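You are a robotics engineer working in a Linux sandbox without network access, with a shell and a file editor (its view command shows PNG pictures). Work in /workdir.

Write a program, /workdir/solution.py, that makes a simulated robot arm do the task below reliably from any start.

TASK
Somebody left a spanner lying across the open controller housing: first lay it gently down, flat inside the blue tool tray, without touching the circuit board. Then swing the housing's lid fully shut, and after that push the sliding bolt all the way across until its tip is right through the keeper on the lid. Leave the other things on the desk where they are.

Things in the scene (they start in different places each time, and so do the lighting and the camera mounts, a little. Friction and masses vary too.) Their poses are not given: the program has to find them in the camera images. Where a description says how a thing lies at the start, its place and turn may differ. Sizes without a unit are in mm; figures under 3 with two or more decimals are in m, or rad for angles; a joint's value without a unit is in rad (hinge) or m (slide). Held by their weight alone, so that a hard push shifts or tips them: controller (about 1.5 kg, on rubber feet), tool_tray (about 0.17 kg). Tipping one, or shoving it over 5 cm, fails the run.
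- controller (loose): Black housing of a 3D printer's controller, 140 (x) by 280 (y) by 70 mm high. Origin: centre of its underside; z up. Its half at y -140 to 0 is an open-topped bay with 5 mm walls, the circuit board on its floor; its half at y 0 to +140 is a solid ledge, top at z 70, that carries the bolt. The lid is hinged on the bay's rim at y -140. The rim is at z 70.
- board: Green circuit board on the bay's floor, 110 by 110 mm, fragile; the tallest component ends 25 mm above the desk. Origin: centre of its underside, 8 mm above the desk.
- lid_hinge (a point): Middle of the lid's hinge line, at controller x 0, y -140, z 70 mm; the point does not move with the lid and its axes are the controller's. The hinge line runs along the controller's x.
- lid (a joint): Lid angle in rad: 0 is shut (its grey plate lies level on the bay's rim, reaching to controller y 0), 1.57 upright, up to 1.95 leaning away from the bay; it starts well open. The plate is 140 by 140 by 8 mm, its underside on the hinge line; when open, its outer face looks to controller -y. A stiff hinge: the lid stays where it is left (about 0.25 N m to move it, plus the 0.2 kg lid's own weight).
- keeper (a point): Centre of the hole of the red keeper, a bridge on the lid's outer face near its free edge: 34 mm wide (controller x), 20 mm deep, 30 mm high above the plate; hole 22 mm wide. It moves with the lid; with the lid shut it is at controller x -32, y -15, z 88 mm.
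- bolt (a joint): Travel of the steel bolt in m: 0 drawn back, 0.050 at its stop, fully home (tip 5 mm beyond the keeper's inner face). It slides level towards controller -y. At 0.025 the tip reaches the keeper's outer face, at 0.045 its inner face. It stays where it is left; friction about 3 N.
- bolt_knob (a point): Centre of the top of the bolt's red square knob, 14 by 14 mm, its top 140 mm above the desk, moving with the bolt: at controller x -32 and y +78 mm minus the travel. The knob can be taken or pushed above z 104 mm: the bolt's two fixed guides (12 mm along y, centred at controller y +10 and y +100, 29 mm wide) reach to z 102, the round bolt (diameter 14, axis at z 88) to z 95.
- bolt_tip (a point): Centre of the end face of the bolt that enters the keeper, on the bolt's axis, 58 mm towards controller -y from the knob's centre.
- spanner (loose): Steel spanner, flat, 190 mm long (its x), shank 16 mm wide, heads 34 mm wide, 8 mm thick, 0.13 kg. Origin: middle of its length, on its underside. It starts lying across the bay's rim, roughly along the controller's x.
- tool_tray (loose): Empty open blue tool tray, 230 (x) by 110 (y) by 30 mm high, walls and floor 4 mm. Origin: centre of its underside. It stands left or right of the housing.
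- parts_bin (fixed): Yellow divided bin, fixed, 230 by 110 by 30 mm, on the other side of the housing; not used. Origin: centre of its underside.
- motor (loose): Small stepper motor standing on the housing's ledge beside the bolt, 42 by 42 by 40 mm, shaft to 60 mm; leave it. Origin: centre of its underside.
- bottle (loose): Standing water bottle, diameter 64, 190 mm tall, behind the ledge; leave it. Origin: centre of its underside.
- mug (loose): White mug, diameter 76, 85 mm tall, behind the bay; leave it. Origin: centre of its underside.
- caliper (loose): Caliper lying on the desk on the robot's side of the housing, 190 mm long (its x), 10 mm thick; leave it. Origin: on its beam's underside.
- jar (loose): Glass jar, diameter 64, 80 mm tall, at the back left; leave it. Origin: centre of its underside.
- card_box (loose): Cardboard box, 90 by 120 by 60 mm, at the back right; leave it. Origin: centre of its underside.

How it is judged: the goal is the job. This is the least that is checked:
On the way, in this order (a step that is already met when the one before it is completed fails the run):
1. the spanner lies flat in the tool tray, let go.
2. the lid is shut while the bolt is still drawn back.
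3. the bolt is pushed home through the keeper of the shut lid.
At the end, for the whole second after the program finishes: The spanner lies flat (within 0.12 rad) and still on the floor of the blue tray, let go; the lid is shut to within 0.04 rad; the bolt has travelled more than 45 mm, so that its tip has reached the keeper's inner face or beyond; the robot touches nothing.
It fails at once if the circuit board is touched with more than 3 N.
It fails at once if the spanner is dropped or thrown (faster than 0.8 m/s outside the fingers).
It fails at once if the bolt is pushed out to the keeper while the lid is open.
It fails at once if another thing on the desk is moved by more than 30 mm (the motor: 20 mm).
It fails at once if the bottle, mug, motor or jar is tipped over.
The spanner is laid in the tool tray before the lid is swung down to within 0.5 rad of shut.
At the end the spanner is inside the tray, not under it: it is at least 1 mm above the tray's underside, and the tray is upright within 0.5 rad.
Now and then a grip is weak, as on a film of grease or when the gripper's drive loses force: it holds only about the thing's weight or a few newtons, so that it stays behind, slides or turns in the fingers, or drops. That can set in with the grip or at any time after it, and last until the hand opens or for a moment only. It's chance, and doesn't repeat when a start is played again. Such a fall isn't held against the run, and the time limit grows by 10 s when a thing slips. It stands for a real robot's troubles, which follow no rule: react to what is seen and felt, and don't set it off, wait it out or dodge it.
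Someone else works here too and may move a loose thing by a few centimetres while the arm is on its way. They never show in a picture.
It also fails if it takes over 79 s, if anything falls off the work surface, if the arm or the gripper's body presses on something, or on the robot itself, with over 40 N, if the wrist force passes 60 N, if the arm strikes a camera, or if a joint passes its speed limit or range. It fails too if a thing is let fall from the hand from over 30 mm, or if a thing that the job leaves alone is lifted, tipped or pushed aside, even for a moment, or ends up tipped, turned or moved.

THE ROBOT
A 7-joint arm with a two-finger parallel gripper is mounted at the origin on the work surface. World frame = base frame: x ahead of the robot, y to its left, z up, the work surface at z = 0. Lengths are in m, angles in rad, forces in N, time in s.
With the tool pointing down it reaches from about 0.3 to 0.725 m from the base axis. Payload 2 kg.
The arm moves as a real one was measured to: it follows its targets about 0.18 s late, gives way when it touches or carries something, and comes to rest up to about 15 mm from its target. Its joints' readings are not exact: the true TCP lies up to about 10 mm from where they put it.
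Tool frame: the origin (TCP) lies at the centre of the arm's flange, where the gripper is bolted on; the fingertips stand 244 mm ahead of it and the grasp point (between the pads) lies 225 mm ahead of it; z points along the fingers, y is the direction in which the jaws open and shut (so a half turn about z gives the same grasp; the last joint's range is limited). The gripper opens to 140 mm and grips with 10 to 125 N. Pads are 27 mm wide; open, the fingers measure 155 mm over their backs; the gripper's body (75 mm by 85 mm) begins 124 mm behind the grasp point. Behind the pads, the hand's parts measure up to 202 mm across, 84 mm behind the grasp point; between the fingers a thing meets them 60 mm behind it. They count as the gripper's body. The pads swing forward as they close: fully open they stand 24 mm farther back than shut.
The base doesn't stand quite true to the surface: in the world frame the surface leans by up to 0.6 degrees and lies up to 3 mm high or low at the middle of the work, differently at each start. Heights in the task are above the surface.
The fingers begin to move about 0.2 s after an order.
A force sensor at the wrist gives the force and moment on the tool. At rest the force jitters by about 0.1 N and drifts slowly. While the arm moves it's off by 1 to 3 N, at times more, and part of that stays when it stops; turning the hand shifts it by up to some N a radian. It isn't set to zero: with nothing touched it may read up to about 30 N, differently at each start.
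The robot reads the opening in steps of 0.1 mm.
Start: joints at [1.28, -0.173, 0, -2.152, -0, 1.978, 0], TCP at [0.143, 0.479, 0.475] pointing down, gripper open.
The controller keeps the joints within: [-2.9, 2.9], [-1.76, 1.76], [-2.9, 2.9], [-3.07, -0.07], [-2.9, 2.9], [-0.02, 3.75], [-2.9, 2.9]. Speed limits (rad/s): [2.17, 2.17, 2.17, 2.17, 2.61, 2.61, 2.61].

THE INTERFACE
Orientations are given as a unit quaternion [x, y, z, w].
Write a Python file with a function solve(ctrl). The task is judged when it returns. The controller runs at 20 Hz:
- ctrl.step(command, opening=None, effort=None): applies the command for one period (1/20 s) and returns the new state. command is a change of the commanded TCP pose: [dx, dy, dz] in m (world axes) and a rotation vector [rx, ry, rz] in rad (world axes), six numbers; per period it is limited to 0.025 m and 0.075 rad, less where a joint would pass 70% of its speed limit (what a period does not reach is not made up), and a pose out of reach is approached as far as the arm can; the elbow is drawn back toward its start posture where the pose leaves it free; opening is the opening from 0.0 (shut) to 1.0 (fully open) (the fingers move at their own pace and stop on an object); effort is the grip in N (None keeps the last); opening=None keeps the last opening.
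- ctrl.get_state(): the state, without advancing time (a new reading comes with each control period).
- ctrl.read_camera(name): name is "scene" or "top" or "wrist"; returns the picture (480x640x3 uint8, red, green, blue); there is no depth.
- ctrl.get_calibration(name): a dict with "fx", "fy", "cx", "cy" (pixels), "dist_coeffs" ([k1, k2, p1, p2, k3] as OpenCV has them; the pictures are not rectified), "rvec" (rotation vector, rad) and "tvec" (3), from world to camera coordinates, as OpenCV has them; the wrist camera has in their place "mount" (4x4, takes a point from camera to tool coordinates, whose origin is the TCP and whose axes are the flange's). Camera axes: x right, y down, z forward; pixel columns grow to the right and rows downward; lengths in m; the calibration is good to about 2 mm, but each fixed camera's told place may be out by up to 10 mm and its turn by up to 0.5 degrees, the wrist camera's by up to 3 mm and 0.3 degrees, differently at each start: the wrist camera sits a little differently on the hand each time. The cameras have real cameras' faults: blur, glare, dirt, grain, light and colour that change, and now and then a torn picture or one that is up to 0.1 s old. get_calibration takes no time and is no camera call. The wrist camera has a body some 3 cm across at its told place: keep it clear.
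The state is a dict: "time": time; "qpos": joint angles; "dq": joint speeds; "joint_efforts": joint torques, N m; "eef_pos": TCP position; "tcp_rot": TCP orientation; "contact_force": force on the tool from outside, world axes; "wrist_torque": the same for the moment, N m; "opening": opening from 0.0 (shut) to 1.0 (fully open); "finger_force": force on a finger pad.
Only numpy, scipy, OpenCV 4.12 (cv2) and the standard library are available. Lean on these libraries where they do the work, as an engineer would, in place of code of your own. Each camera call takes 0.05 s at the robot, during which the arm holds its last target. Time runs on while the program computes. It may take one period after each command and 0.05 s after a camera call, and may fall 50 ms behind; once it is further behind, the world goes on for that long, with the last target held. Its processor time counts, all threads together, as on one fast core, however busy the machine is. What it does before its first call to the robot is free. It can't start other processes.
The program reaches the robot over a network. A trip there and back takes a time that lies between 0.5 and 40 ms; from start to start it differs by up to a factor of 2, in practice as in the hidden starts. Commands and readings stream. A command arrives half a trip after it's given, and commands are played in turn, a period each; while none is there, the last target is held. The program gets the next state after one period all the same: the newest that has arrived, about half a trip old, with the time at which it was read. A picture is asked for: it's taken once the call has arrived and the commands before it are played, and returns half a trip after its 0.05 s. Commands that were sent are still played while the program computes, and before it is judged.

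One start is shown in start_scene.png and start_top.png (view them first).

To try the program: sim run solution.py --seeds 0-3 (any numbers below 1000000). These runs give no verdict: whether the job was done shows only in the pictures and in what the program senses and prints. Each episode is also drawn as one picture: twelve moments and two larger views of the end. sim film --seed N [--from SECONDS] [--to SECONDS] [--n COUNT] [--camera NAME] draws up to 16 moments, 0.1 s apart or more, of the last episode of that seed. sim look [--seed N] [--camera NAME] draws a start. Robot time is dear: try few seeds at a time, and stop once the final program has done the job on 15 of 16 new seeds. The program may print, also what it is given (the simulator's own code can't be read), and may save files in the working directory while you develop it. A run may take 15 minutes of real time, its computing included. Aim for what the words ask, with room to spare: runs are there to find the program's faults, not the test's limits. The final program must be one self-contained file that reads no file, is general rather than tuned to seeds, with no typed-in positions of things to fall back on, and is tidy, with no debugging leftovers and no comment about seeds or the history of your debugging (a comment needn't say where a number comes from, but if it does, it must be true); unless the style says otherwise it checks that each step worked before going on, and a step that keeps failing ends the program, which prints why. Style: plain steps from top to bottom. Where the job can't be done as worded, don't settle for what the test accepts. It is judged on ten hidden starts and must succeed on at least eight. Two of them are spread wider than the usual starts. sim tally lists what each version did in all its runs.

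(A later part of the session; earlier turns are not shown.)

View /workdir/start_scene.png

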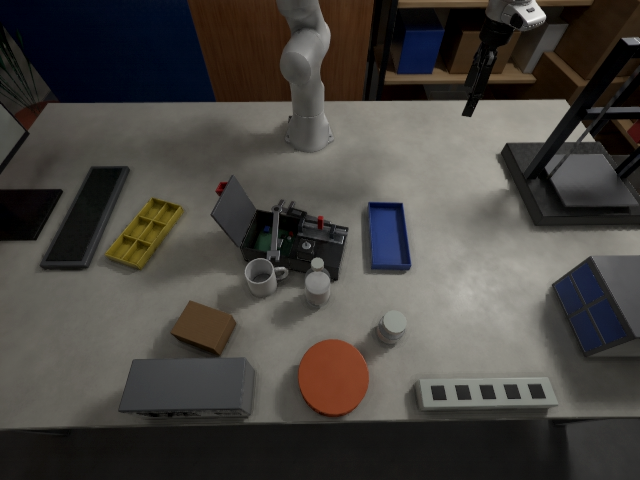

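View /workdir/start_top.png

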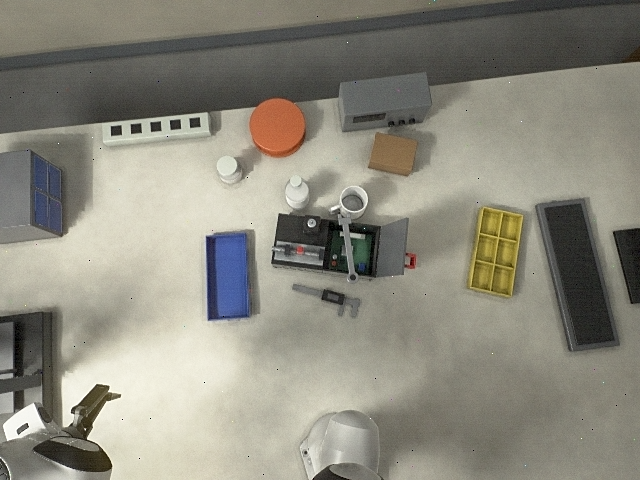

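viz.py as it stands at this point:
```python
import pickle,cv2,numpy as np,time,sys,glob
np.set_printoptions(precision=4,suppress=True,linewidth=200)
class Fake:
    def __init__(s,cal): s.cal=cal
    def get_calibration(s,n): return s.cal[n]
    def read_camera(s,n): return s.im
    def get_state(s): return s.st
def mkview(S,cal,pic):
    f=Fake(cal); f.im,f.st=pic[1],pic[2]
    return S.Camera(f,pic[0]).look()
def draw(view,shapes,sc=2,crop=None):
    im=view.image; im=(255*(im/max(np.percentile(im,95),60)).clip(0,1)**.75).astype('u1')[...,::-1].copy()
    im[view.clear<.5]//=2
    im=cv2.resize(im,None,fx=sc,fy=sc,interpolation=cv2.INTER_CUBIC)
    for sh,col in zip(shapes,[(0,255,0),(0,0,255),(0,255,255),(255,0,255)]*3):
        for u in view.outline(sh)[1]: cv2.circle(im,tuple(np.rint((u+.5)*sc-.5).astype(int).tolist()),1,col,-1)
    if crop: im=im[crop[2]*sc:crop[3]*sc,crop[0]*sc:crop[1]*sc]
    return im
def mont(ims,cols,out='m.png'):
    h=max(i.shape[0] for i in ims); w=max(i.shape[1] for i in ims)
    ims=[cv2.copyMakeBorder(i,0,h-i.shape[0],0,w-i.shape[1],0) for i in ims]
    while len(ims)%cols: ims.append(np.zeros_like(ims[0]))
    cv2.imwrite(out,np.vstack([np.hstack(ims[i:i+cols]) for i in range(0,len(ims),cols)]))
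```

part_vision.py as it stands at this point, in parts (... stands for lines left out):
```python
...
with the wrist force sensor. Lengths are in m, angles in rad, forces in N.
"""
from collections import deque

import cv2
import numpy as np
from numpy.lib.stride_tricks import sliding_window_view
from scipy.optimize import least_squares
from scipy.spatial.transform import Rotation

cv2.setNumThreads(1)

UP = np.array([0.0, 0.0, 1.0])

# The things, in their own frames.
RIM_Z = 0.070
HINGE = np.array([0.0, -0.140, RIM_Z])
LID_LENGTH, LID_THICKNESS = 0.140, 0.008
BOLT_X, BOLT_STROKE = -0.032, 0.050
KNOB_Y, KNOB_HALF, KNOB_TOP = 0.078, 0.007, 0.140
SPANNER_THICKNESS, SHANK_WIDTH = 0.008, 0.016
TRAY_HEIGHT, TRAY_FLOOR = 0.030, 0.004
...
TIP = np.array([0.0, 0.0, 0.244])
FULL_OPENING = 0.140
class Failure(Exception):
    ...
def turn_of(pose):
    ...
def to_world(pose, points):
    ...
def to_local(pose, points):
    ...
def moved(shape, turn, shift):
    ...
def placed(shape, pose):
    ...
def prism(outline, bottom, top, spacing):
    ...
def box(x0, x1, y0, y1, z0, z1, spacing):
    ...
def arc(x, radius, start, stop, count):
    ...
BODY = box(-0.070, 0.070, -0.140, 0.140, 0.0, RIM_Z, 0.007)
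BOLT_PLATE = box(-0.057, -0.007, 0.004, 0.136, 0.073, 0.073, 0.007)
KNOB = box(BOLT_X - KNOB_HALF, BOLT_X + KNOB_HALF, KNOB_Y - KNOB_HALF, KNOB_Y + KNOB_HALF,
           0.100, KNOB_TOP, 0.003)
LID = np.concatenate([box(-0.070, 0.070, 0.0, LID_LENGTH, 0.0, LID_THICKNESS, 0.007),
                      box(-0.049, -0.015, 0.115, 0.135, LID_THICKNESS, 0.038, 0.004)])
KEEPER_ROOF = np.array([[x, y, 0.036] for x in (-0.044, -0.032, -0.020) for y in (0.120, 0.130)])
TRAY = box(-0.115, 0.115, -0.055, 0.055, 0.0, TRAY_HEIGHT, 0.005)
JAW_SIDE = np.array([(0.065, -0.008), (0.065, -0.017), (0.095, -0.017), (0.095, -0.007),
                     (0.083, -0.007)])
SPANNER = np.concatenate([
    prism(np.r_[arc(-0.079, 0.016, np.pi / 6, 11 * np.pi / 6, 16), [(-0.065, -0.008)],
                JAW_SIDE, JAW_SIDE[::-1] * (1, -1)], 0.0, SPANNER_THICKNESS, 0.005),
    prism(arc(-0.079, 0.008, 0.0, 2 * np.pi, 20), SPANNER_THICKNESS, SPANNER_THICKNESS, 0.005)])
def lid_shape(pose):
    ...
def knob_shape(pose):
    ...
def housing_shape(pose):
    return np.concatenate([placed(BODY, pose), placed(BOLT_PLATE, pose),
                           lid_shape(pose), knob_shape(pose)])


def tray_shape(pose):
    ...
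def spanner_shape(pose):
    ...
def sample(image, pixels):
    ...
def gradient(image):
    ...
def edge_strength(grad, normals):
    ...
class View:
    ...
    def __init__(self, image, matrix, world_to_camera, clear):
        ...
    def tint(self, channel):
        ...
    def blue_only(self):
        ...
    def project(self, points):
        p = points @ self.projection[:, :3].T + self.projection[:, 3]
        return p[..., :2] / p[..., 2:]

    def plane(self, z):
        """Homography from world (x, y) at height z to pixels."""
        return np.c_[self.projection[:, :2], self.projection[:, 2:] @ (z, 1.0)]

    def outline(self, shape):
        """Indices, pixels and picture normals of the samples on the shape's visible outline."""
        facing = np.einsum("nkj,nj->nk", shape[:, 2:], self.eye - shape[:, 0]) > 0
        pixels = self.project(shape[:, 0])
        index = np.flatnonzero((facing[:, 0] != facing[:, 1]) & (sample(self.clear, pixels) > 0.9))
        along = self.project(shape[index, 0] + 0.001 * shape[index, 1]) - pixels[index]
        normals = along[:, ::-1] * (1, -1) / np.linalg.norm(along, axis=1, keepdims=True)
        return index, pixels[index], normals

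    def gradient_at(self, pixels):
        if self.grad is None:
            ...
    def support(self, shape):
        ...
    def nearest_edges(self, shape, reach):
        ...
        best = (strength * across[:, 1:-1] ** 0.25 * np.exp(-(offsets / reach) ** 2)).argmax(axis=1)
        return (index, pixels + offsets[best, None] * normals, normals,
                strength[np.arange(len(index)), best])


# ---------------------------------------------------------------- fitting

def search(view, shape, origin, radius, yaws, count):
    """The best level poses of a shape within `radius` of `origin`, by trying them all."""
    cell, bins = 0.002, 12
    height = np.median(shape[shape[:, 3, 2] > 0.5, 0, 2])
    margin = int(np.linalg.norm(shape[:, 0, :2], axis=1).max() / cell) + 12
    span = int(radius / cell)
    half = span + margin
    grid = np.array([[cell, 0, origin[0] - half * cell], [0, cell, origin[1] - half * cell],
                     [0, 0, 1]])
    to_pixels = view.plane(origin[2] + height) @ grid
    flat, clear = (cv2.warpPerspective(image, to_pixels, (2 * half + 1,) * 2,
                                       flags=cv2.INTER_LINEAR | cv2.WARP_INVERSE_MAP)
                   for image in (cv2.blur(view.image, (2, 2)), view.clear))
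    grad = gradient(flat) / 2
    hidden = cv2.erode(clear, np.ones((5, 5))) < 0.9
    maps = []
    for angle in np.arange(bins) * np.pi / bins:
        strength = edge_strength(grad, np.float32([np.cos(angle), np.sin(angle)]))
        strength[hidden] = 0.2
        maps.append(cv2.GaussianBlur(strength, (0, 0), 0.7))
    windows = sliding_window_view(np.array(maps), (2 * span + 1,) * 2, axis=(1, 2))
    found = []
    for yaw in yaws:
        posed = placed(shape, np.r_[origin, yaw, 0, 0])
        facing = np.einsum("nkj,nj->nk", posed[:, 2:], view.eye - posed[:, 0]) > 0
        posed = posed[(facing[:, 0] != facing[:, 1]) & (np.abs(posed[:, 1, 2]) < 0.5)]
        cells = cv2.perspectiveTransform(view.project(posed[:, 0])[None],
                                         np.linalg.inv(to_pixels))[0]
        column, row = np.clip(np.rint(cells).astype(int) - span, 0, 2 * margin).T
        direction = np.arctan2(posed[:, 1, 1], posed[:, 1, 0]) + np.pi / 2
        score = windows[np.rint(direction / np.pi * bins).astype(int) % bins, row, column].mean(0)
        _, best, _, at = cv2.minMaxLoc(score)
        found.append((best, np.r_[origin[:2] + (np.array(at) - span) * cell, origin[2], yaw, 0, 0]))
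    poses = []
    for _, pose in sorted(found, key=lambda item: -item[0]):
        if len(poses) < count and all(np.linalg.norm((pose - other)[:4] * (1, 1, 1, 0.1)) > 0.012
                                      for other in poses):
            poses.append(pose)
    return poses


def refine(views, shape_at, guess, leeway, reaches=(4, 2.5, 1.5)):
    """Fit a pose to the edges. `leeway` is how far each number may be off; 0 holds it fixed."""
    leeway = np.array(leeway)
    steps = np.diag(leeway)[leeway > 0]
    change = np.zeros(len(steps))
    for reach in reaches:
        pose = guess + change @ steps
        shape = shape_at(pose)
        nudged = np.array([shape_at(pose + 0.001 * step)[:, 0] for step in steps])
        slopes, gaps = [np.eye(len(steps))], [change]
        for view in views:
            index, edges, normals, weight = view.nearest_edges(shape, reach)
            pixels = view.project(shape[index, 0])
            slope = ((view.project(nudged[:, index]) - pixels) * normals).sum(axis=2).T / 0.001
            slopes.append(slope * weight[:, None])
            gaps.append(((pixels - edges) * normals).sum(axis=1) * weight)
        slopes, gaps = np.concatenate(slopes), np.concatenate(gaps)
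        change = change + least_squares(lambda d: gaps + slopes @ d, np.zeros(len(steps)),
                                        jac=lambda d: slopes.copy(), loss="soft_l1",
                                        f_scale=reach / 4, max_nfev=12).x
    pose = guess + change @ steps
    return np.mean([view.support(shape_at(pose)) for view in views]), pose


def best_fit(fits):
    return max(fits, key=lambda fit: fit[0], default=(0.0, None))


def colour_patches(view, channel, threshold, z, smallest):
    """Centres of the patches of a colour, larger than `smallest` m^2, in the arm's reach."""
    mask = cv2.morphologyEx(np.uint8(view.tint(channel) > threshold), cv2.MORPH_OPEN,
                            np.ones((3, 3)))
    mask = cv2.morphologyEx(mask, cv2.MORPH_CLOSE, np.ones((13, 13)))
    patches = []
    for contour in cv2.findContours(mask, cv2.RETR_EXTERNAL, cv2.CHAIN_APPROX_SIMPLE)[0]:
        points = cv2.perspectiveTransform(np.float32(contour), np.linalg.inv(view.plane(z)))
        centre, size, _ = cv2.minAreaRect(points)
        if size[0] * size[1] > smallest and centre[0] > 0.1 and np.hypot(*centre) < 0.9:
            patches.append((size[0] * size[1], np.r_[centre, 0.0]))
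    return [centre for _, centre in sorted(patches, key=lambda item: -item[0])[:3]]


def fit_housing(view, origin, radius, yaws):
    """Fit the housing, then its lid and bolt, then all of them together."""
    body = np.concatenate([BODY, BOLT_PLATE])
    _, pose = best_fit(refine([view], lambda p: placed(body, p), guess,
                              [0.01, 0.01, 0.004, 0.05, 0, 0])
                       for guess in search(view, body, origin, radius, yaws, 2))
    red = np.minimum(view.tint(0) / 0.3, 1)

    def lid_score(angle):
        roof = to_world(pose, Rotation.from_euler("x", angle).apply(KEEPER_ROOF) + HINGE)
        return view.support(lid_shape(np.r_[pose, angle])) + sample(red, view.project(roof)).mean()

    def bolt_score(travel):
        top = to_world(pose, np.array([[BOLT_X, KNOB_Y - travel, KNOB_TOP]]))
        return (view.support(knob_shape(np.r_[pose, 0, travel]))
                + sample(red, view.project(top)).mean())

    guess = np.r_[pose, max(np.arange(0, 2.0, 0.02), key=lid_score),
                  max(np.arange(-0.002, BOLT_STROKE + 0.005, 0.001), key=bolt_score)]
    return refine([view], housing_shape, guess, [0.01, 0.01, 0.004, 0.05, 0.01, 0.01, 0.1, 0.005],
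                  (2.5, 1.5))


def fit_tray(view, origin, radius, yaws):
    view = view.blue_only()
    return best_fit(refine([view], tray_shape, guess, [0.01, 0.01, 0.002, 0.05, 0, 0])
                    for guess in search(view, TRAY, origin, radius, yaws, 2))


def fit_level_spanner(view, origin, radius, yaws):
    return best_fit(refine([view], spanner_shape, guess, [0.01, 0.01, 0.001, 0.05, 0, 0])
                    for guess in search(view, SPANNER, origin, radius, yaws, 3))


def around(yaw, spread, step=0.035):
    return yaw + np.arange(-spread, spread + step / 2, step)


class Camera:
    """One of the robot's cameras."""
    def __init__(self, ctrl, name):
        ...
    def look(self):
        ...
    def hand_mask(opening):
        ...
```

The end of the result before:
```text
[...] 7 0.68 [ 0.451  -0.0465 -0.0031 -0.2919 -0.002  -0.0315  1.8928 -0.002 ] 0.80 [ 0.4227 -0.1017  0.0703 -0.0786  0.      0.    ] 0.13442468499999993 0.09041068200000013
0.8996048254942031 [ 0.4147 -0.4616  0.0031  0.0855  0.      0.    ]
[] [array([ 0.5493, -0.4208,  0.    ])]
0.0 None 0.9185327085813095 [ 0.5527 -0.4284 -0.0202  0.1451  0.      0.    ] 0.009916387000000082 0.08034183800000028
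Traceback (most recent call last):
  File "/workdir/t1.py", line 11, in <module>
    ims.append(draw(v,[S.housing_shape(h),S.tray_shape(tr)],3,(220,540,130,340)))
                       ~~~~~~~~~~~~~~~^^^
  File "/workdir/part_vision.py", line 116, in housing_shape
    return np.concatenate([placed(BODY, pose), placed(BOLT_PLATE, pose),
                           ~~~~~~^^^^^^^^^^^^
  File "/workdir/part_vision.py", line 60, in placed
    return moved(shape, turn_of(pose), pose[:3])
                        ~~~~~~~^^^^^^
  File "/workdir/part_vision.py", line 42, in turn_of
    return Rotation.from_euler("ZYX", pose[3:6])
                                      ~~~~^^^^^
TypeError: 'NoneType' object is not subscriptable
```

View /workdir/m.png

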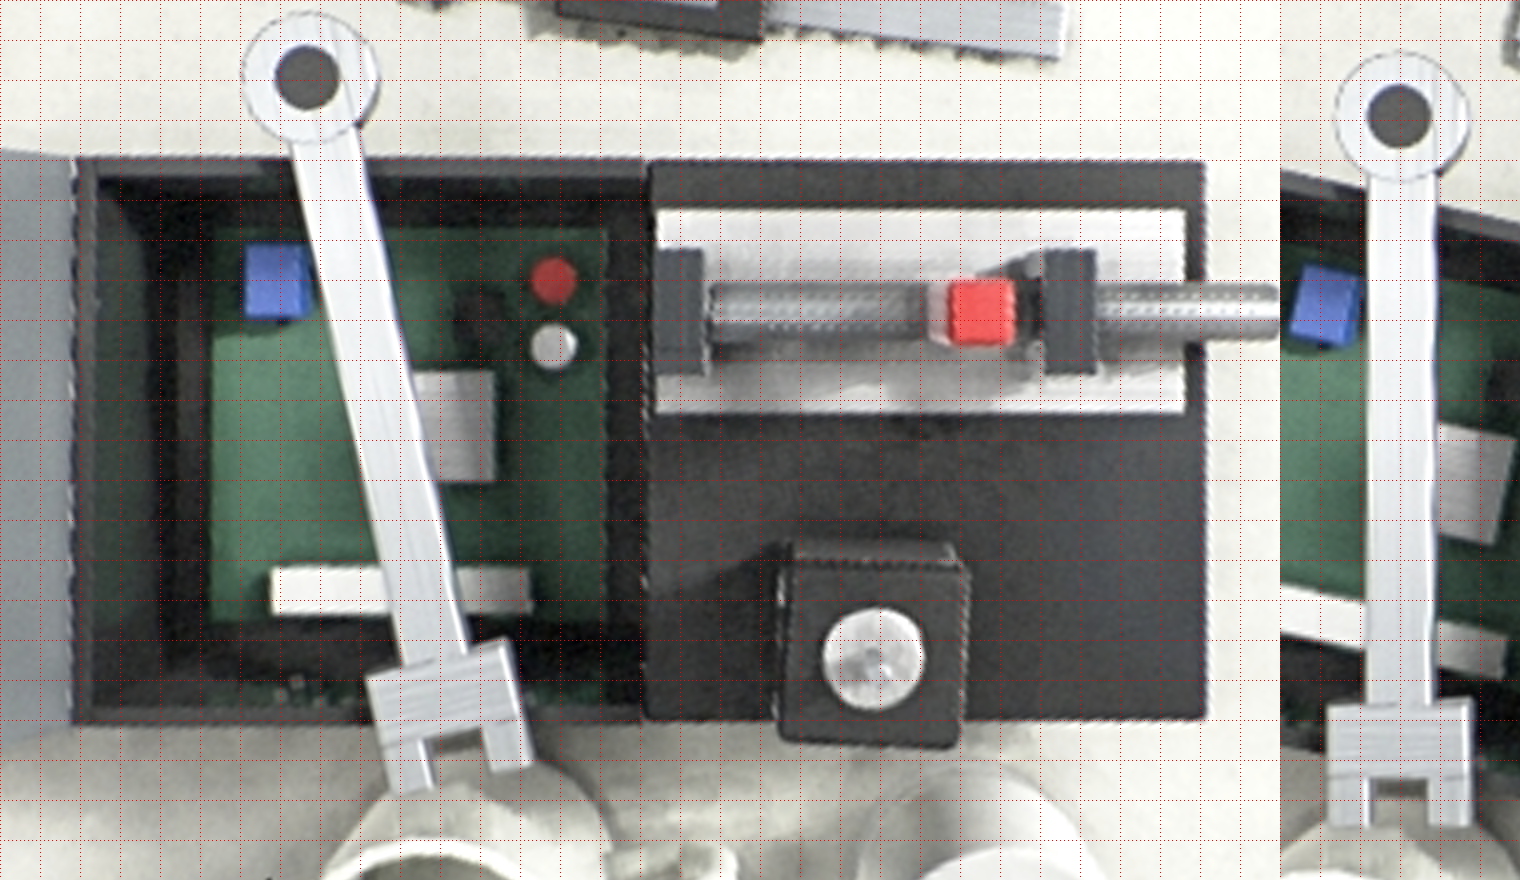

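```bash
cd /workdir; python3 - <<'E'
s=open('part_vision.py').read()
a=s.index('def search('); b=s.index('def around(')
new='''def search(view, shape, origin, radius, yaws, count):
    """The best level poses of a shape within `radius` of `origin`, by trying them all."""
    cell, bins = max(0.002, radius / 100), 12
    height = np.median(shape[shape[:, 3, 2] > 0.5, 0, 2])
    margin = int(np.linalg.norm(shape[:, 0, :2], axis=1).max() / cell) + 12
    span = int(radius / cell)
    half = span + margin
    grid = np.array([[cell, 0, origin[0] - half * cell], [0, cell, origin[1] - half * cell],
                     [0, 0, 1]])
    to_pixels = view.plane(origin[2] + height) @ grid
    flat, clear = (cv2.warpPerspective(image, to_pixels, (2 * half + 1,) * 2,
                                       flags=cv2.INTER_LINEAR | cv2.WARP_INVERSE_MAP)
                   for image in (cv2.GaussianBlur(view.image, (0, 0), 0.6), view.clear))
    grad = gradient(flat) / 2
    hidden = cv2.erode(clear, np.ones((5, 5))) < 0.9
    maps = []
    for angle in np.arange(bins) * np.pi / bins:
        strength = edge_strength(grad, np.float32([np.cos(angle), np.sin(angle)]))
        strength[hidden] = 0.2
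        maps.append(cv2.GaussianBlur(strength, (0, 0), 0.7))
    windows = sliding_window_view(np.array(maps), (2 * span + 1,) * 2, axis=(1, 2))
    found = []
    for yaw in yaws:
        posed = placed(shape, np.r_[origin, yaw, 0, 0])
        posed = posed[view.on_outline(posed) & (np.abs(posed[:, 1, 2]) < 0.5)]
        cells = cv2.perspectiveTransform(view.project(posed[:, 0])[None],
                                         np.linalg.inv(to_pixels))[0]
        columns, rows = np.clip(np.rint(cells).astype(int) - span, 0, 2 * margin).T
        directions = np.arctan2(posed[:, 1, 1], posed[:, 1, 0]) + np.pi / 2
        score = np.zeros(windows.shape[3:], np.float32)
        for at in zip(np.rint(directions / np.pi * bins).astype(int) % bins, rows, columns):
            score += windows[at]
        _, best, _, at = cv2.minMaxLoc(score / len(posed))
        found.append((best, np.r_[origin[:2] + (np.array(at) - span) * cell, origin[2], yaw, 0, 0]))
    poses = []
    for _, pose in sorted(found, key=lambda item: -item[0]):
        if len(poses) < count and all(np.linalg.norm((pose - other)[:4] * (1, 1, 1, 0.1)) > 0.012
                                      for other in poses):
            poses.append(pose)
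    return poses


def refine(views, shape_at, guess, leeway, reaches=(4, 2.5, 1.5)):
    """Fit a pose to the edges. `leeway` is how far each number may be off; 0 holds it fixed."""
    steps = np.diag(leeway)[np.array(leeway) > 0]
    change = np.zeros(len(steps))
    for reach in reaches:
        pose = guess + change @ steps
        shape = shape_at(pose)
        nudged = np.array([shape_at(pose + 0.001 * step)[:, 0] for step in steps])
        slopes, gaps, strengths = [], [], []
        for view in views:
            index, edges, normals, strength = view.nearest_edges(shape, reach)
            pixels = view.project(shape[index, 0])
            slopes.append(((view.project(nudged[:, index]) - pixels) * normals).sum(axis=2).T / 0.001)
            gaps.append(((edges - pixels) * normals).sum(axis=1))
            strengths.append(strength)
        slopes, gaps, strengths = map(np.concatenate, (slopes, gaps, strengths))
        delta = np.zeros(len(steps))
        for scale in (reach, reach / 2, reach / 4, reach / 4):
            weighted = slopes.T * strengths / (1 + ((gaps - slopes @ delta) / scale) ** 2)
            delta = np.linalg.solve(weighted @ slopes + np.eye(len(steps)), weighted @ gaps - change)
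        change += delta
    pose = guess + change @ steps
    return np.mean([view.support(shape_at(pose)) for view in views]), pose


def best_fit(fits):
    return max(fits, key=lambda fit: fit[0], default=(0.0, None))


def fit_housing(view, origin, radius, yaws):
    """Fit the housing, then its lid and bolt, then all of them together."""
    body = np.concatenate([BODY, BOLT_PLATE])
    _, pose = best_fit(refine([view], lambda p: placed(body, p), guess,
                              [0.01, 0.01, 0.003, 0.05, 0, 0])
                       for guess in search(view, body, origin, radius, yaws, 3))
    red = np.minimum(view.tint(0) / 0.3, 1)

    def lid_score(angle):
        roof = to_world(pose, Rotation.from_euler("x", angle).apply(KEEPER_ROOF) + HINGE)
        return view.support(lid_shape(np.r_[pose, angle])) + sample(red, view.project(roof)).mean()

    def bolt_score(travel):
        top = to_world(pose, np.array([[BOLT_X, KNOB_Y - travel, KNOB_TOP]]))
        return (view.support(knob_shape(np.r_[pose, 0, travel]))
                + sample(red, view.project(top)).mean())

    guess = np.r_[pose, max(np.arange(0, 2.0, 0.02), key=lid_score),
                  max(np.arange(-0.002, BOLT_STROKE + 0.005, 0.001), key=bolt_score)]
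    return refine([view], housing_shape, guess,
                  [0.01, 0.01, 0.003, 0.05, 0.005, 0.005, 0.1, 0.005], (2.5, 1.5))


def fit_tray(view, origin, radius, yaws):
    view = view.blue_only()
    return best_fit(refine([view], tray_shape, guess, [0.01, 0.01, 0.001, 0.05, 0, 0])
                    for guess in search(view, TRAY, origin, radius, yaws, 2))


def fit_level_spanner(view, origin, radius, yaws):
    return best_fit(refine([view], spanner_shape, guess, [0.01, 0.01, 0.001, 0.05, 0, 0])
                    for guess in search(view, SPANNER, origin, radius, yaws, 3))


'''
s=s[:a]+new+s[b:]
s=s.replace("from scipy.optimize import least_squares\n","")
s=s.replace('''    def outline(self, shape):
        """Indices, pixels and picture normals of the samples on the shape's visible outline."""
        facing = np.einsum("nkj,nj->nk", shape[:, 2:], self.eye - shape[:, 0]) > 0
        pixels = self.project(shape[:, 0])
        index = np.flatnonzero((facing[:, 0] != facing[:, 1]) & (sample(self.clear, pixels) > 0.9))
''','''    def on_outline(self, shape):
        """Which samples lie between a face turned to the camera and one turned away."""
        facing = np.einsum("nkj,nj->nk", shape[:, 2:], self.eye - shape[:, 0]) > 0
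        return facing[:, 0] != facing[:, 1]

    def outline(self, shape):
        """Indices, pixels and picture normals of the samples on the shape's visible outline."""
        pixels = self.project(shape[:, 0])
        index = np.flatnonzero(self.on_outline(shape) & (sample(self.clear, pixels) > 0.9))
''')
s=s.replace('''    return np.concatenate([placed(BODY, pose), placed(BOLT_PLATE, pose),
                           lid_shape(pose), knob_shape(pose)])''','''    covered = (BODY[:, 0, 1] < 0) & (BODY[:, 0, 2] >= RIM_Z) & (pose[6] < 0.3)
    return np.concatenate([placed(BODY[~covered], pose), placed(BOLT_PLATE, pose),
                           lid_shape(pose), knob_shape(pose)])''')
s=s.replace('''    covered = (BODY[:, 0, 1] < 0) & (BODY[:, 0, 2] >= RIM_Z) & (pose[6] < 0.3)''','''    covered = (BODY[:, 0, 1] < 0) & (BODY[:, 0, 2] >= RIM_Z) & (pose[6] < 0.3)''')
# the sample count must not change between nudged poses: hide rather than drop
s=s.replace('''    return np.concatenate([placed(BODY[~covered], pose), placed(BOLT_PLATE, pose),
                           lid_shape(pose), knob_shape(pose)])''','''    body = placed(BODY, pose)
    body[covered, 2:] = 0
    return np.concatenate([body, placed(BOLT_PLATE, pose), lid_shape(pose), knob_shape(pose)])''')
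open('part_vision.py','w').write(s)
E
cat > part_arm.py <<'E'


# ---------------------------------------------------------------- the arm

def pointing_down(yaw, pitch=0.0):
    return Rotation.from_euler("ZYX", [yaw, pitch, np.pi])


class Arm:
    """Leads the fingertips along a goal, trimming away the arm's sag and joint friction."""

    PERIOD = 0.05
    LAG_STEPS = 4

    def __init__(self, ctrl):
        self.ctrl = ctrl
        self.state = ctrl.get_state()
        self.goal, self.goal_turn = self.tip, self.turn
        self.sent, self.sent_turn = np.array(self.state["eef_pos"]), self.turn
        self.past = deque([(self.goal, self.goal_turn)] * self.LAG_STEPS, self.LAG_STEPS)
        self.forces = deque([self.force], 6)
        self.trim = np.zeros(6)
        self.opening, self.effort = None, None
        self.holding = False

    @property
    def turn(self):
        return Rotation.from_quat(self.state["tcp_rot"])

    @property
    def tip(self):
        return self.state["eef_pos"] + self.turn.apply(TIP)

    @property
    def force(self):
        return np.array(self.state["contact_force"])

    @property
    def gap(self):
        return self.state["opening"] * FULL_OPENING

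    def fingers(self, gap, effort=None):
        self.opening, self.effort = gap / FULL_OPENING, effort

    def step(self, goal=None, turn=None, yielding=None):
        """One period. Along the direction `yielding`, errors are left uncorrected."""
        due, due_turn = self.past[0]
        if goal is not None:
            self.goal = goal
        if turn is not None:
            self.goal_turn = turn
        self.past.append((self.goal, self.goal_turn))
        error = np.r_[due - self.tip, (due_turn * self.turn.inv()).as_rotvec()]
        if yielding is not None:
            error[:3] -= yielding * (error[:3] @ yielding)
        speed = np.linalg.norm(self.goal - due) / (self.LAG_STEPS * self.PERIOD)
        error *= 1 / (1 + (speed / 0.12) ** 2)
        self.trim = np.clip(self.trim + 0.14 * error, *np.outer([-1, 1], [0.025] * 3 + [0.06] * 3))
        offset = self.trim + 0.5 * error
        turn = Rotation.from_rotvec(offset[3:]) * self.goal_turn
        shift = self.goal + offset[:3] - turn.apply(TIP) - self.sent
        twist = (turn * self.sent_turn.inv()).as_rotvec()
        shift /= max(1, np.linalg.norm(shift) / 0.024)
        twist /= max(1, np.linalg.norm(twist) / 0.07)
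        self.state = self.ctrl.step(np.r_[shift, twist], self.opening, self.effort)
        self.sent, self.sent_turn = self.sent + shift, Rotation.from_rotvec(twist) * self.sent_turn
        self.forces.append(self.force)

    def wait(self, seconds):
        for _ in range(round(seconds / self.PERIOD)):
            self.step()

    def move(self, *points, turn=None, speed=0.4):
        """Move smoothly through the points, rounding the corners a little."""
        path = np.array([self.goal, *points])
        marks = np.r_[0, np.cumsum(np.linalg.norm(np.diff(path, axis=0), axis=1) + 1e-9)]
        start_turn = self.goal_turn
        twist = np.zeros(3) if turn is None else (turn * start_turn.inv()).as_rotvec()
        duration = max(1.57 * marks[-1] / speed, 2.0 * np.sqrt(marks[-1]),
                       1.57 * np.linalg.norm(twist) / 1.1, 0.2)
        shares = (1 - np.cos(np.linspace(0, np.pi, int(duration / self.PERIOD) + 2)[1:])) / 2
        goals = make_interp_spline(marks / marks[-1], path, k=1)(shares)
        if len(points) > 1:
            goals[2:-2] = uniform_filter1d(goals, 5, axis=0)[2:-2]
        for share, goal in zip(shares, goals):
            self.step(goal, Rotation.from_rotvec(share * twist) * start_turn)

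    def settle(self, tolerance=0.002, timeout=1.5):
        """Wait until the fingertips rest at the goal."""
        for count in range(round(timeout / self.PERIOD)):
            before = self.tip
            self.step()
            if (count >= self.LAG_STEPS and np.linalg.norm(self.tip - self.goal) < tolerance
                    and np.linalg.norm(self.tip - before) < 0.0005):
                return
E
sed -i 's/^from scipy.spatial.transform import Rotation/from scipy.interpolate import make_interp_spline\nfrom scipy.ndimage import uniform_filter1d\nfrom scipy.spatial.transform import Rotation/' part_vision.py
cat > part_log.py <<'E'


import pickle as _pk, glob as _gl, traceback as _tb, time as _tm
_solve = solve
class _Log:
    def __init__(s, c): s.c=c; s.pics=[]; s.log=[]; s.cal={n:c.get_calibration(n) for n in ("scene","top","wrist")}
    def get_state(s): return s.c.get_state()
    def get_calibration(s,n): return s.cal[n]
    def read_camera(s,n):
        im=s.c.read_camera(n); s.pics.append((n,im,s.c.get_state())); return im
    def step(s,d,o=None,e=None):
        st=s.c.step(d,o,e); a=_ARM[-1]; s.log.append((a.goal.copy(),a.goal_turn.as_quat(),st,a.trim.copy(),o)); return st
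_ARM=[]
_init=Arm.__init__
def _i(self,*a): _init(self,*a); _ARM.append(self)
Arm.__init__=_i
def solve(ctrl):
    L=_Log(ctrl)
    try: _solve(L)
    except Exception: print(_tb.format_exc())
    finally:
        k=len(_gl.glob('/workdir/data/r_*')); print('log',k)
        _pk.dump((L.cal,L.pics,L.log),open(f'/workdir/data/r_{k}.pkl','wb'))
E
cat > part_survey.py <<'E'

def solve(ctrl):
    np.set_printoptions(precision=4,suppress=True,linewidth=200)
    arm=Arm(ctrl); top=Camera(ctrl,'top'); wrist=Camera(ctrl,'wrist')
    v=top.look(); ctrl.read_camera('scene')
    s,h=fit_housing(v,np.array([.52,0,0]),.3,around(0,.9,.05))
    s2,t=best_fit(fit_tray(v,np.array([.5,y,0]),.3,around(0,1.57,.06)) for y in(-.33,.33))
    print('top %.2f'%s,h,'%.2f'%s2,t,ctrl.get_state()['time'])
    p=to_world(h,np.array([0.02,-.04,0])); p[2]=.28
    arm.move(p,turn=pointing_down(h[3])); arm.settle(.01)
    v=wrist.look()
    s,h=fit_housing(v,np.r_[h[:2],0],.07,around(h[3],.3))
    s3,sp=fit_level_spanner(v,to_world(h,np.array([0,-.07,.07])),.06,np.r_[around(h[3],.8),around(h[3]+np.pi,.8)])
    print('wrist %.2f'%s,h,'%.2f'%s3,to_local(h,sp[:3]),sp[3]-h[3],ctrl.get_state()['time'])
E
cat part_vision.py part_arm.py part_survey.py part_log.py > dev.py; sim run dev.py --seeds 1-6
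```

```text
seed 1: ran (5.02 s, 0.47 s of it while the program computed)
  peaks (forces smoothed over 0.04 s; joint_speed as a share of its limit): {'wrist_N': 1.22, 'joint_speed': 0.32}
  printed:
    top 0.69 [ 0.4438 -0.0305 -0.0043 -0.2173  0.0042  0.0004  1.6471  0.0026] 0.91 [ 0.5491 -0.4219 -0.0005  0.1403  0.      0.    ] 0.4833
    wrist 0.79 [ 0.4582 -0.0619  0.002  -0.2308 -0.0038 -0.0025  1.6378 -0.0018] 0.86 [-0.012  -0.0652  0.0701] 0.20195985224548985 3.7083
    log 0
seed 2: ran (4.87 s, 0.53 s of it while the program computed)
  peaks (forces smoothed over 0.04 s; joint_speed as a share of its limit): {'wrist_N': 1.29, 'joint_speed': 0.26}
  printed:
    top 0.67 [ 0.4968  0.0766  0.0006  0.0486 -0.0016  0.0002  1.7462  0.0053] 0.85 [ 0.545  -0.3807 -0.0002 -0.2023  0.      0.    ] 0.5
    wrist 0.78 [ 0.4977  0.0648 -0.0001  0.0367 -0.0049 -0.002   1.7367  0.0062] 0.79 [ 0.0036 -0.0703  0.0701] 0.2804404568435047 3.5583
    log 1
seed 3: ran (5.28 s, 0.5 s of it while the program computed)
  peaks (forces smoothed over 0.04 s; joint_speed as a share of its limit): {'wrist_N': 1.11, 'joint_speed': 0.29}
  printed:
    top 0.73 [ 0.5207 -0.082  -0.0019  0.2629 -0.0015  0.0009  1.7782  0.0127] 0.81 [ 0.4533 -0.4035 -0.0004  0.0308  0.      0.    ] 0.4917
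    wrist 0.82 [ 0.5243 -0.0884 -0.0017  0.2524 -0.0048 -0.0024  1.8175  0.0066] 0.84 [ 0.0059 -0.0621  0.0703] 0.25573597608034787 3.975
    log 2
seed 4: ran (6.52 s, 0.53 s of it while the program computed)
  peaks (forces smoothed over 0.04 s; joint_speed as a share of its limit): {'wrist_N': 1.04, 'joint_speed': 0.37}
  printed:
    top 0.74 [ 0.6244 -0.0856 -0.0059 -0.2398  0.0047 -0.0001  1.697   0.0058] 0.36 [0.4457 0.3646 0.     0.0899 0.     0.    ] 0.5333
    wrist 0.81 [ 0.6356 -0.1003  0.0013 -0.243  -0.0056 -0.0032  1.6971  0.0045] 0.80 [-0.0056 -0.0698  0.0702] 0.18798097809507092 5.2167
    log 3
seed 5: ran (5.5 s, 0.57 s of it while the program computed)
  peaks (forces smoothed over 0.04 s; joint_speed as a share of its limit): {'wrist_N': 1.08, 'joint_speed': 0.31}
  printed:
    top 0.64 [ 0.5708 -0.092  -0.0045 -0.2397  0.0008 -0.0002  1.7352  0.0141] 0.90 [ 0.4751 -0.4468 -0.0004  0.0184  0.      0.    ] 0.525
    wrist 0.80 [ 0.5747 -0.1037 -0.0025 -0.247  -0.0072 -0.0012  1.7331  0.0123] 0.85 [-0.0008 -0.0741  0.0704] -0.2380372475509887 4.2
    log 4
seed 6: ran (5.4 s, 0.52 s of it while the program computed)
  peaks (forces smoothed over 0.04 s; joint_speed as a share of its limit): {'wrist_N': 1.1, 'joint_speed': 0.3}
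  printed:
    top 0.78 [ 0.4715 -0.138  -0.0054  0.3324 -0.0017  0.0004  1.7247  0.0119] 0.89 [ 0.4637  0.3965 -0.0004  0.1671  0.      0.    ] 0.5167
    wrist 0.77 [ 0.4751 -0.1463  0.0054  0.3174  0.0041 -0.0036  1.7095  0.0113] 0.77 [-0.0004 -0.0597  0.0701] 0.09058143308136546 4.1
    log 5
seed 1 drawn, picture: /workdir/pics/film_9_1.png
seed 2 drawn, picture: /workdir/pics/film_9_2.png
seed 3 drawn, picture: /workdir/pics/film_9_3.png
seed 4 drawn, picture: /workdir/pics/film_9_4.png
seed 5 drawn, picture: /workdir/pics/film_9_5.png
seed 6 drawn, picture: /workdir/pics/film_9_6.png
6 run
```

```bash
cd /workdir; cat > t2.py <<'E'
from viz import *
import part_vision as S
ims=[]
for k in map(int,sys.argv[1:]):
    cal,pics,log=pickle.load(open(f'data/r_{k}.pkl','rb'))
    v=mkview(S,cal,pics[0])
    s,h=S.fit_housing(v,np.array([.52,0,0]),.3,S.around(0,.9,.05))
    s2,t=S.best_fit(S.fit_tray(v,np.array([.5,y,0]),.3,S.around(0,1.57,.06)) for y in(-.33,.33))
    ims.append(draw(v,[S.housing_shape(h),S.tray_shape(t)],2,(130,550,110,340)))
    v=mkview(S,cal,pics[2])
    s,h=S.fit_housing(v,np.r_[h[:2],0],.07,S.around(h[3],.3))
    s3,sp=S.fit_level_spanner(v,S.to_world(h,np.array([0,-.07,.07])),.06,np.r_[S.around(h[3],.8),S.around(h[3]+np.pi,.8)])
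    ims.append(draw(v,[S.housing_shape(h),S.spanner_shape(sp)],2,(60,540,40,270)))
mont(ims,2)
E
export OMP_NUM_THREADS=1 OPENBLAS_NUM_THREADS=1; python3 t2.py 0 3 4 5
cat > tl.py <<'E'
from viz import *
from scipy.spatial.transform import Rotation as Rot
np.set_printoptions(precision=1)
cal,pics,log=pickle.load(open(f'data/r_{sys.argv[1]}.pkl','rb'))
f0=log[0][2]['contact_force']
for g,q,s,trim,o in log[::int(sys.argv[4]) if len(sys.argv)>4 else 2]:
    if float(sys.argv[2])<=s['time']<=float(sys.argv[3]):
        R=Rot.from_quat(s['tcp_rot']); tip=s['eef_pos']+R.apply([0,0,.244])
        print('%.2f'%s['time'],g*1e3,'e',(tip-g)*1e3,np.degrees((R*Rot.from_quat(q).inv()).as_rotvec()),'trim',trim[:3]*1e3,'F',s['contact_force']-f0,'%.1f %.0f'%(s['opening']*140,s['finger_force']))
E
python3 tl.py 3 2 9; python3 tl.py 0 2.2 9
```

View /workdir/m.png

```text
2.08 [388.9 175.1 256. ] e [-36.2  53.4  -3.9] [0.3 0.2 7.6] trim [-0.2 -7.3  0.2] F [0.4 1.1 1.5] 140.0 0
2.18 [413.7 144.4 258.4] e [-40.7  51.4  -6.8] [0.4 0.2 7.3] trim [-0.2 -7.4  0.3] F [0.  0.9 0.4] 140.0 0
2.28 [438.3 113.9 260.8] e [-45.7  49.9  -7.3] [ 0.8 -0.   7. ] trim [-0.  -7.5  0.3] F [-0.8  0.6 -0.3] 140.0 0
2.38 [462.4  84.  263.2] e [-49.   49.2  -5.6] [ 1.2 -0.4  6.6] trim [ 0.2 -7.6  0.4] F [ 0.3  0.1 -1. ] 140.0 0
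2.48 [485.7  55.1 265.4] e [-50.1  47.7  -3.8] [ 1.3 -0.7  6.1] trim [ 0.5 -7.7  0.5] F [-0.5 -0.   0.4] 140.0 0
2.58 [508.   27.5 267.6] e [-49.2  43.8  -2.7] [ 0.8 -1.1  5.8] trim [ 0.9 -7.8  0.5] F [-0.3  0.4  0.1] 140.0 0
2.68 [529.1   1.3 269.7] e [-47.1  38.7  -2.5] [ 0.1 -1.3  5.5] trim [ 1.4 -7.9  0.5] F [-0.4  1.3  1.4] 140.0 0
2.78 [548.8 -23.1 271.6] e [-44.2  35.5  -2.7] [-0.1 -1.5  5. ] trim [ 1.9 -7.8  0.4] F [-1.   0.6  0.4] 140.0 0
2.88 [566.8 -45.4 273.4] e [-40.8  32.5  -3.1] [-0.2 -1.5  4.5] trim [ 2.4 -7.8  0.4] F [-0.8  1.8  0.4] 140.0 0
2.98 [583.  -65.5 275. ] e [-37.4  29.1  -3.2] [-0.3 -1.4  3.9] trim [ 2.9 -7.7  0.4] F [-0.2  2.4 -0.5] 140.0 0
3.08 [597.2 -83.1 276.4] e [-33.7  25.2  -3. ] [-0.3 -1.2  3.2] trim [ 3.6 -7.6  0.5] F [ 0.1  1.1 -0.9] 140.0 0
3.18 [609.3 -98.1 277.5] e [-29.5  21.1  -2.6] [-0.4 -1.   2.6] trim [ 4.3 -7.4  0.5] F [1.5 0.9 1. ] 140.0 0
3.28 [ 619.1 -110.2  278.5] e [-24.7  16.1  -2.2] [-0.5 -0.8  1.9] trim [ 5.2 -7.2  0.6] F [1.2 1.2 0.5] 140.0 0
3.38 [ 626.5 -119.4  279.2] e [-19.6  10.5  -1.9] [-0.6 -0.6  1.2] trim [ 6.2 -6.8  0.7] F [1.6 1.4 0.2] 140.0 0
3.48 [ 631.5 -125.6  279.7] e [-13.8   5.1  -1.6] [-0.6 -0.3  0.6] trim [ 7.2 -6.1  0.8] F [ 0.7  1.4 -0.2] 140.0 0
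3.58 [ 634.  -128.8  280. ] e [-7.5  0.5 -1.6] [-0.7 -0.1  0.1] trim [ 8.2 -5.   1. ] F [0.8 1.3 0.6] 140.0 0
3.68 [ 634.3 -129.2  280. ] e [-1.1 -3.5 -1.7] [-0.6  0.1 -0.3] trim [ 8.8 -3.6  1.3] F [ 0.3  0.7 -0. ] 140.0 0
3.78 [ 634.3 -129.2  280. ] e [ 3.1 -4.9 -1.9] [-0.6  0.3 -0.4] trim [ 8.5 -2.2  1.8] F [ 0.6  1.2 -0.1] 140.0 0
3.88 [ 634.3 -129.2  280. ] e [ 5.1 -3.7 -1.7] [-0.4  0.3 -0.3] trim [ 7.5 -0.9  2.3] F [-0.   1.3 -0.6] 140.0 0
3.98 [ 634.3 -129.2  280. ] e [ 6.2 -2.  -1.4] [-0.1  0.2 -0.1] trim [6.  0.  2.8] F [0.1 1.1 0.3] 140.0 0
4.08 [ 634.3 -129.2  280. ] e [ 6.6 -0.7 -1.7] [ 0.1  0.1 -0. ] trim [4.2 0.5 3.2] F [-0.1  1.2 -0.6] 140.0 0
4.18 [ 634.3 -129.2  280. ] e [ 6.8  0.3 -1.5] [0.4 0.1 0.1] trim [2.4 0.6 3.6] F [-0.1  0.7 -0. ] 140.0 0
4.28 [ 634.3 -129.2  280. ] e [ 7.   1.2 -0.3] [ 0.7 -0.1  0.1] trim [0.4 0.5 4. ] F [ 0.4  1.  -0.7] 140.0 0
4.38 [ 634.3 -129.2  280. ] e [7.  0.9 1.3] [ 0.7 -0.2  0.3] trim [-1.5  0.1  4. ] F [-0.1  1.2 -0.2] 140.0 0
4.48 [ 634.3 -129.2  280. ] e [ 6.5 -0.   2.7] [ 0.5 -0.3  0.5] trim [-3.5 -0.1  3.5] F [-0.1  1.1 -0.2] 140.0 0
4.58 [ 634.3 -129.2  280. ] e [ 5.5 -0.6  3.1] [ 0.3 -0.2  0.7] trim [-5.2 -0.   2.7] F [ 0.   1.5 -0.1] 140.0 0
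4.68 [ 634.3 -129.2  280. ] e [ 3.7 -0.3  2.1] [0.3 0.  0.7] trim [-6.7  0.1  1.9] F [ 0.5  1.  -0.4] 140.0 0
4.78 [ 634.3 -129.2  280. ] e [1.8 0.3 0.9] [0.3 0.2 0.5] trim [-7.6  0.2  1.4] F [0.  0.9 0.5] 140.0 0
4.88 [ 634.3 -129.2  280. ] e [0.2 0.6 0.2] [0.3 0.4 0.4] trim [-7.9  0.1  1.2] F [ 0.1  1.3 -0. ] 140.0 0
4.98 [ 634.3 -129.2  280. ] e [-0.9  0.8  0.2] [0.3 0.5 0.3] trim [-7.9 -0.1  1.1] F [-0.1  1.3  0. ] 140.0 0
2.23 [390.5  40.1 270.1] e [-31.4  51.9  -7.8] [0.8 0.1 9.2] trim [-0.3 -8.2  0.1] F [ 1.5  0.1 -1.3] 140.0 0
2.33 [405.6  13.4 272.4] e [-33.9  47.5  -7.2] [ 1.1 -0.2  8.5] trim [-0.1 -8.4  0.2] F [-0.8 -0.7  0.4] 140.0 0
2.43 [419.  -10.4 274.5] e [-34.4  42.9  -5.2] [ 1.4 -0.4  7.7] trim [ 0.4 -8.7  0.3] F [-1.8 -1.8  0.1] 140.0 0
2.53 [430.5 -30.8 276.3] e [-32.5  36.9  -3.4] [ 1.4 -0.7  6.7] trim [ 1.1 -9.   0.4] F [-1.5  0.6  0.6] 140.0 0
2.63 [439.9 -47.6 277.7] e [-28.4  29.   -2.5] [ 0.9 -0.8  5.7] trim [ 2.  -9.2  0.4] F [-0.7 -0.4  0.9] 140.0 0
2.73 [447.1 -60.4 278.8] e [-23.2  19.4  -2.3] [ 0.2 -0.7  4.5] trim [ 3.1 -9.4  0.5] F [-1.1 -1.1  1. ] 140.0 0
2.83 [451.9 -69.  279.6] e [-17.4   9.6  -2.3] [-0.5 -0.5  3.3] trim [ 4.4 -9.1  0.5] F [-0.6 -0.8  0.5] 140.0 0
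2.93 [454.4 -73.4 280. ] e [-11.    1.6  -2.2] [-0.7 -0.2  1.8] trim [ 6.  -8.1  0.8] F [-1.4 -0.6  0.9] 140.0 0
3.03 [454.7 -73.9 280. ] e [-3.8 -4.9 -2. ] [-0.6 -0.   0.3] trim [ 7.4 -6.4  1.2] F [-0.3 -0.7  0.1] 140.0 0
3.13 [454.7 -73.9 280. ] e [ 1.7 -7.5 -1.9] [-0.4  0.1 -0.7] trim [ 7.8 -4.4  1.7] F [-1.1 -0.6  0.6] 140.0 0
3.23 [454.7 -73.9 280. ] e [ 4.6 -6.5 -1.6] [-0.3  0.1 -1. ] trim [ 7.1 -2.3  2.2] F [-0.3 -0.2 -0.3] 140.0 0
3.33 [454.7 -73.9 280. ] e [ 5.3 -4.  -0.8] [-0.4  0.  -0.9] trim [ 5.7 -0.6  2.6] F [-1.4  0.2  0. ] 140.0 0
3.43 [454.7 -73.9 280. ] e [ 5.6 -2.1  0.3] [-0.5 -0.1 -0.9] trim [4.2 0.3 2.7] F [-1.1  0.3  0.4] 140.0 0
3.53 [454.7 -73.9 280. ] e [ 5.7 -1.4  1.1] [-0.5 -0.1 -1. ] trim [2.6 0.8 2.6] F [-1.4  0.5 -0.1] 140.0 0
```

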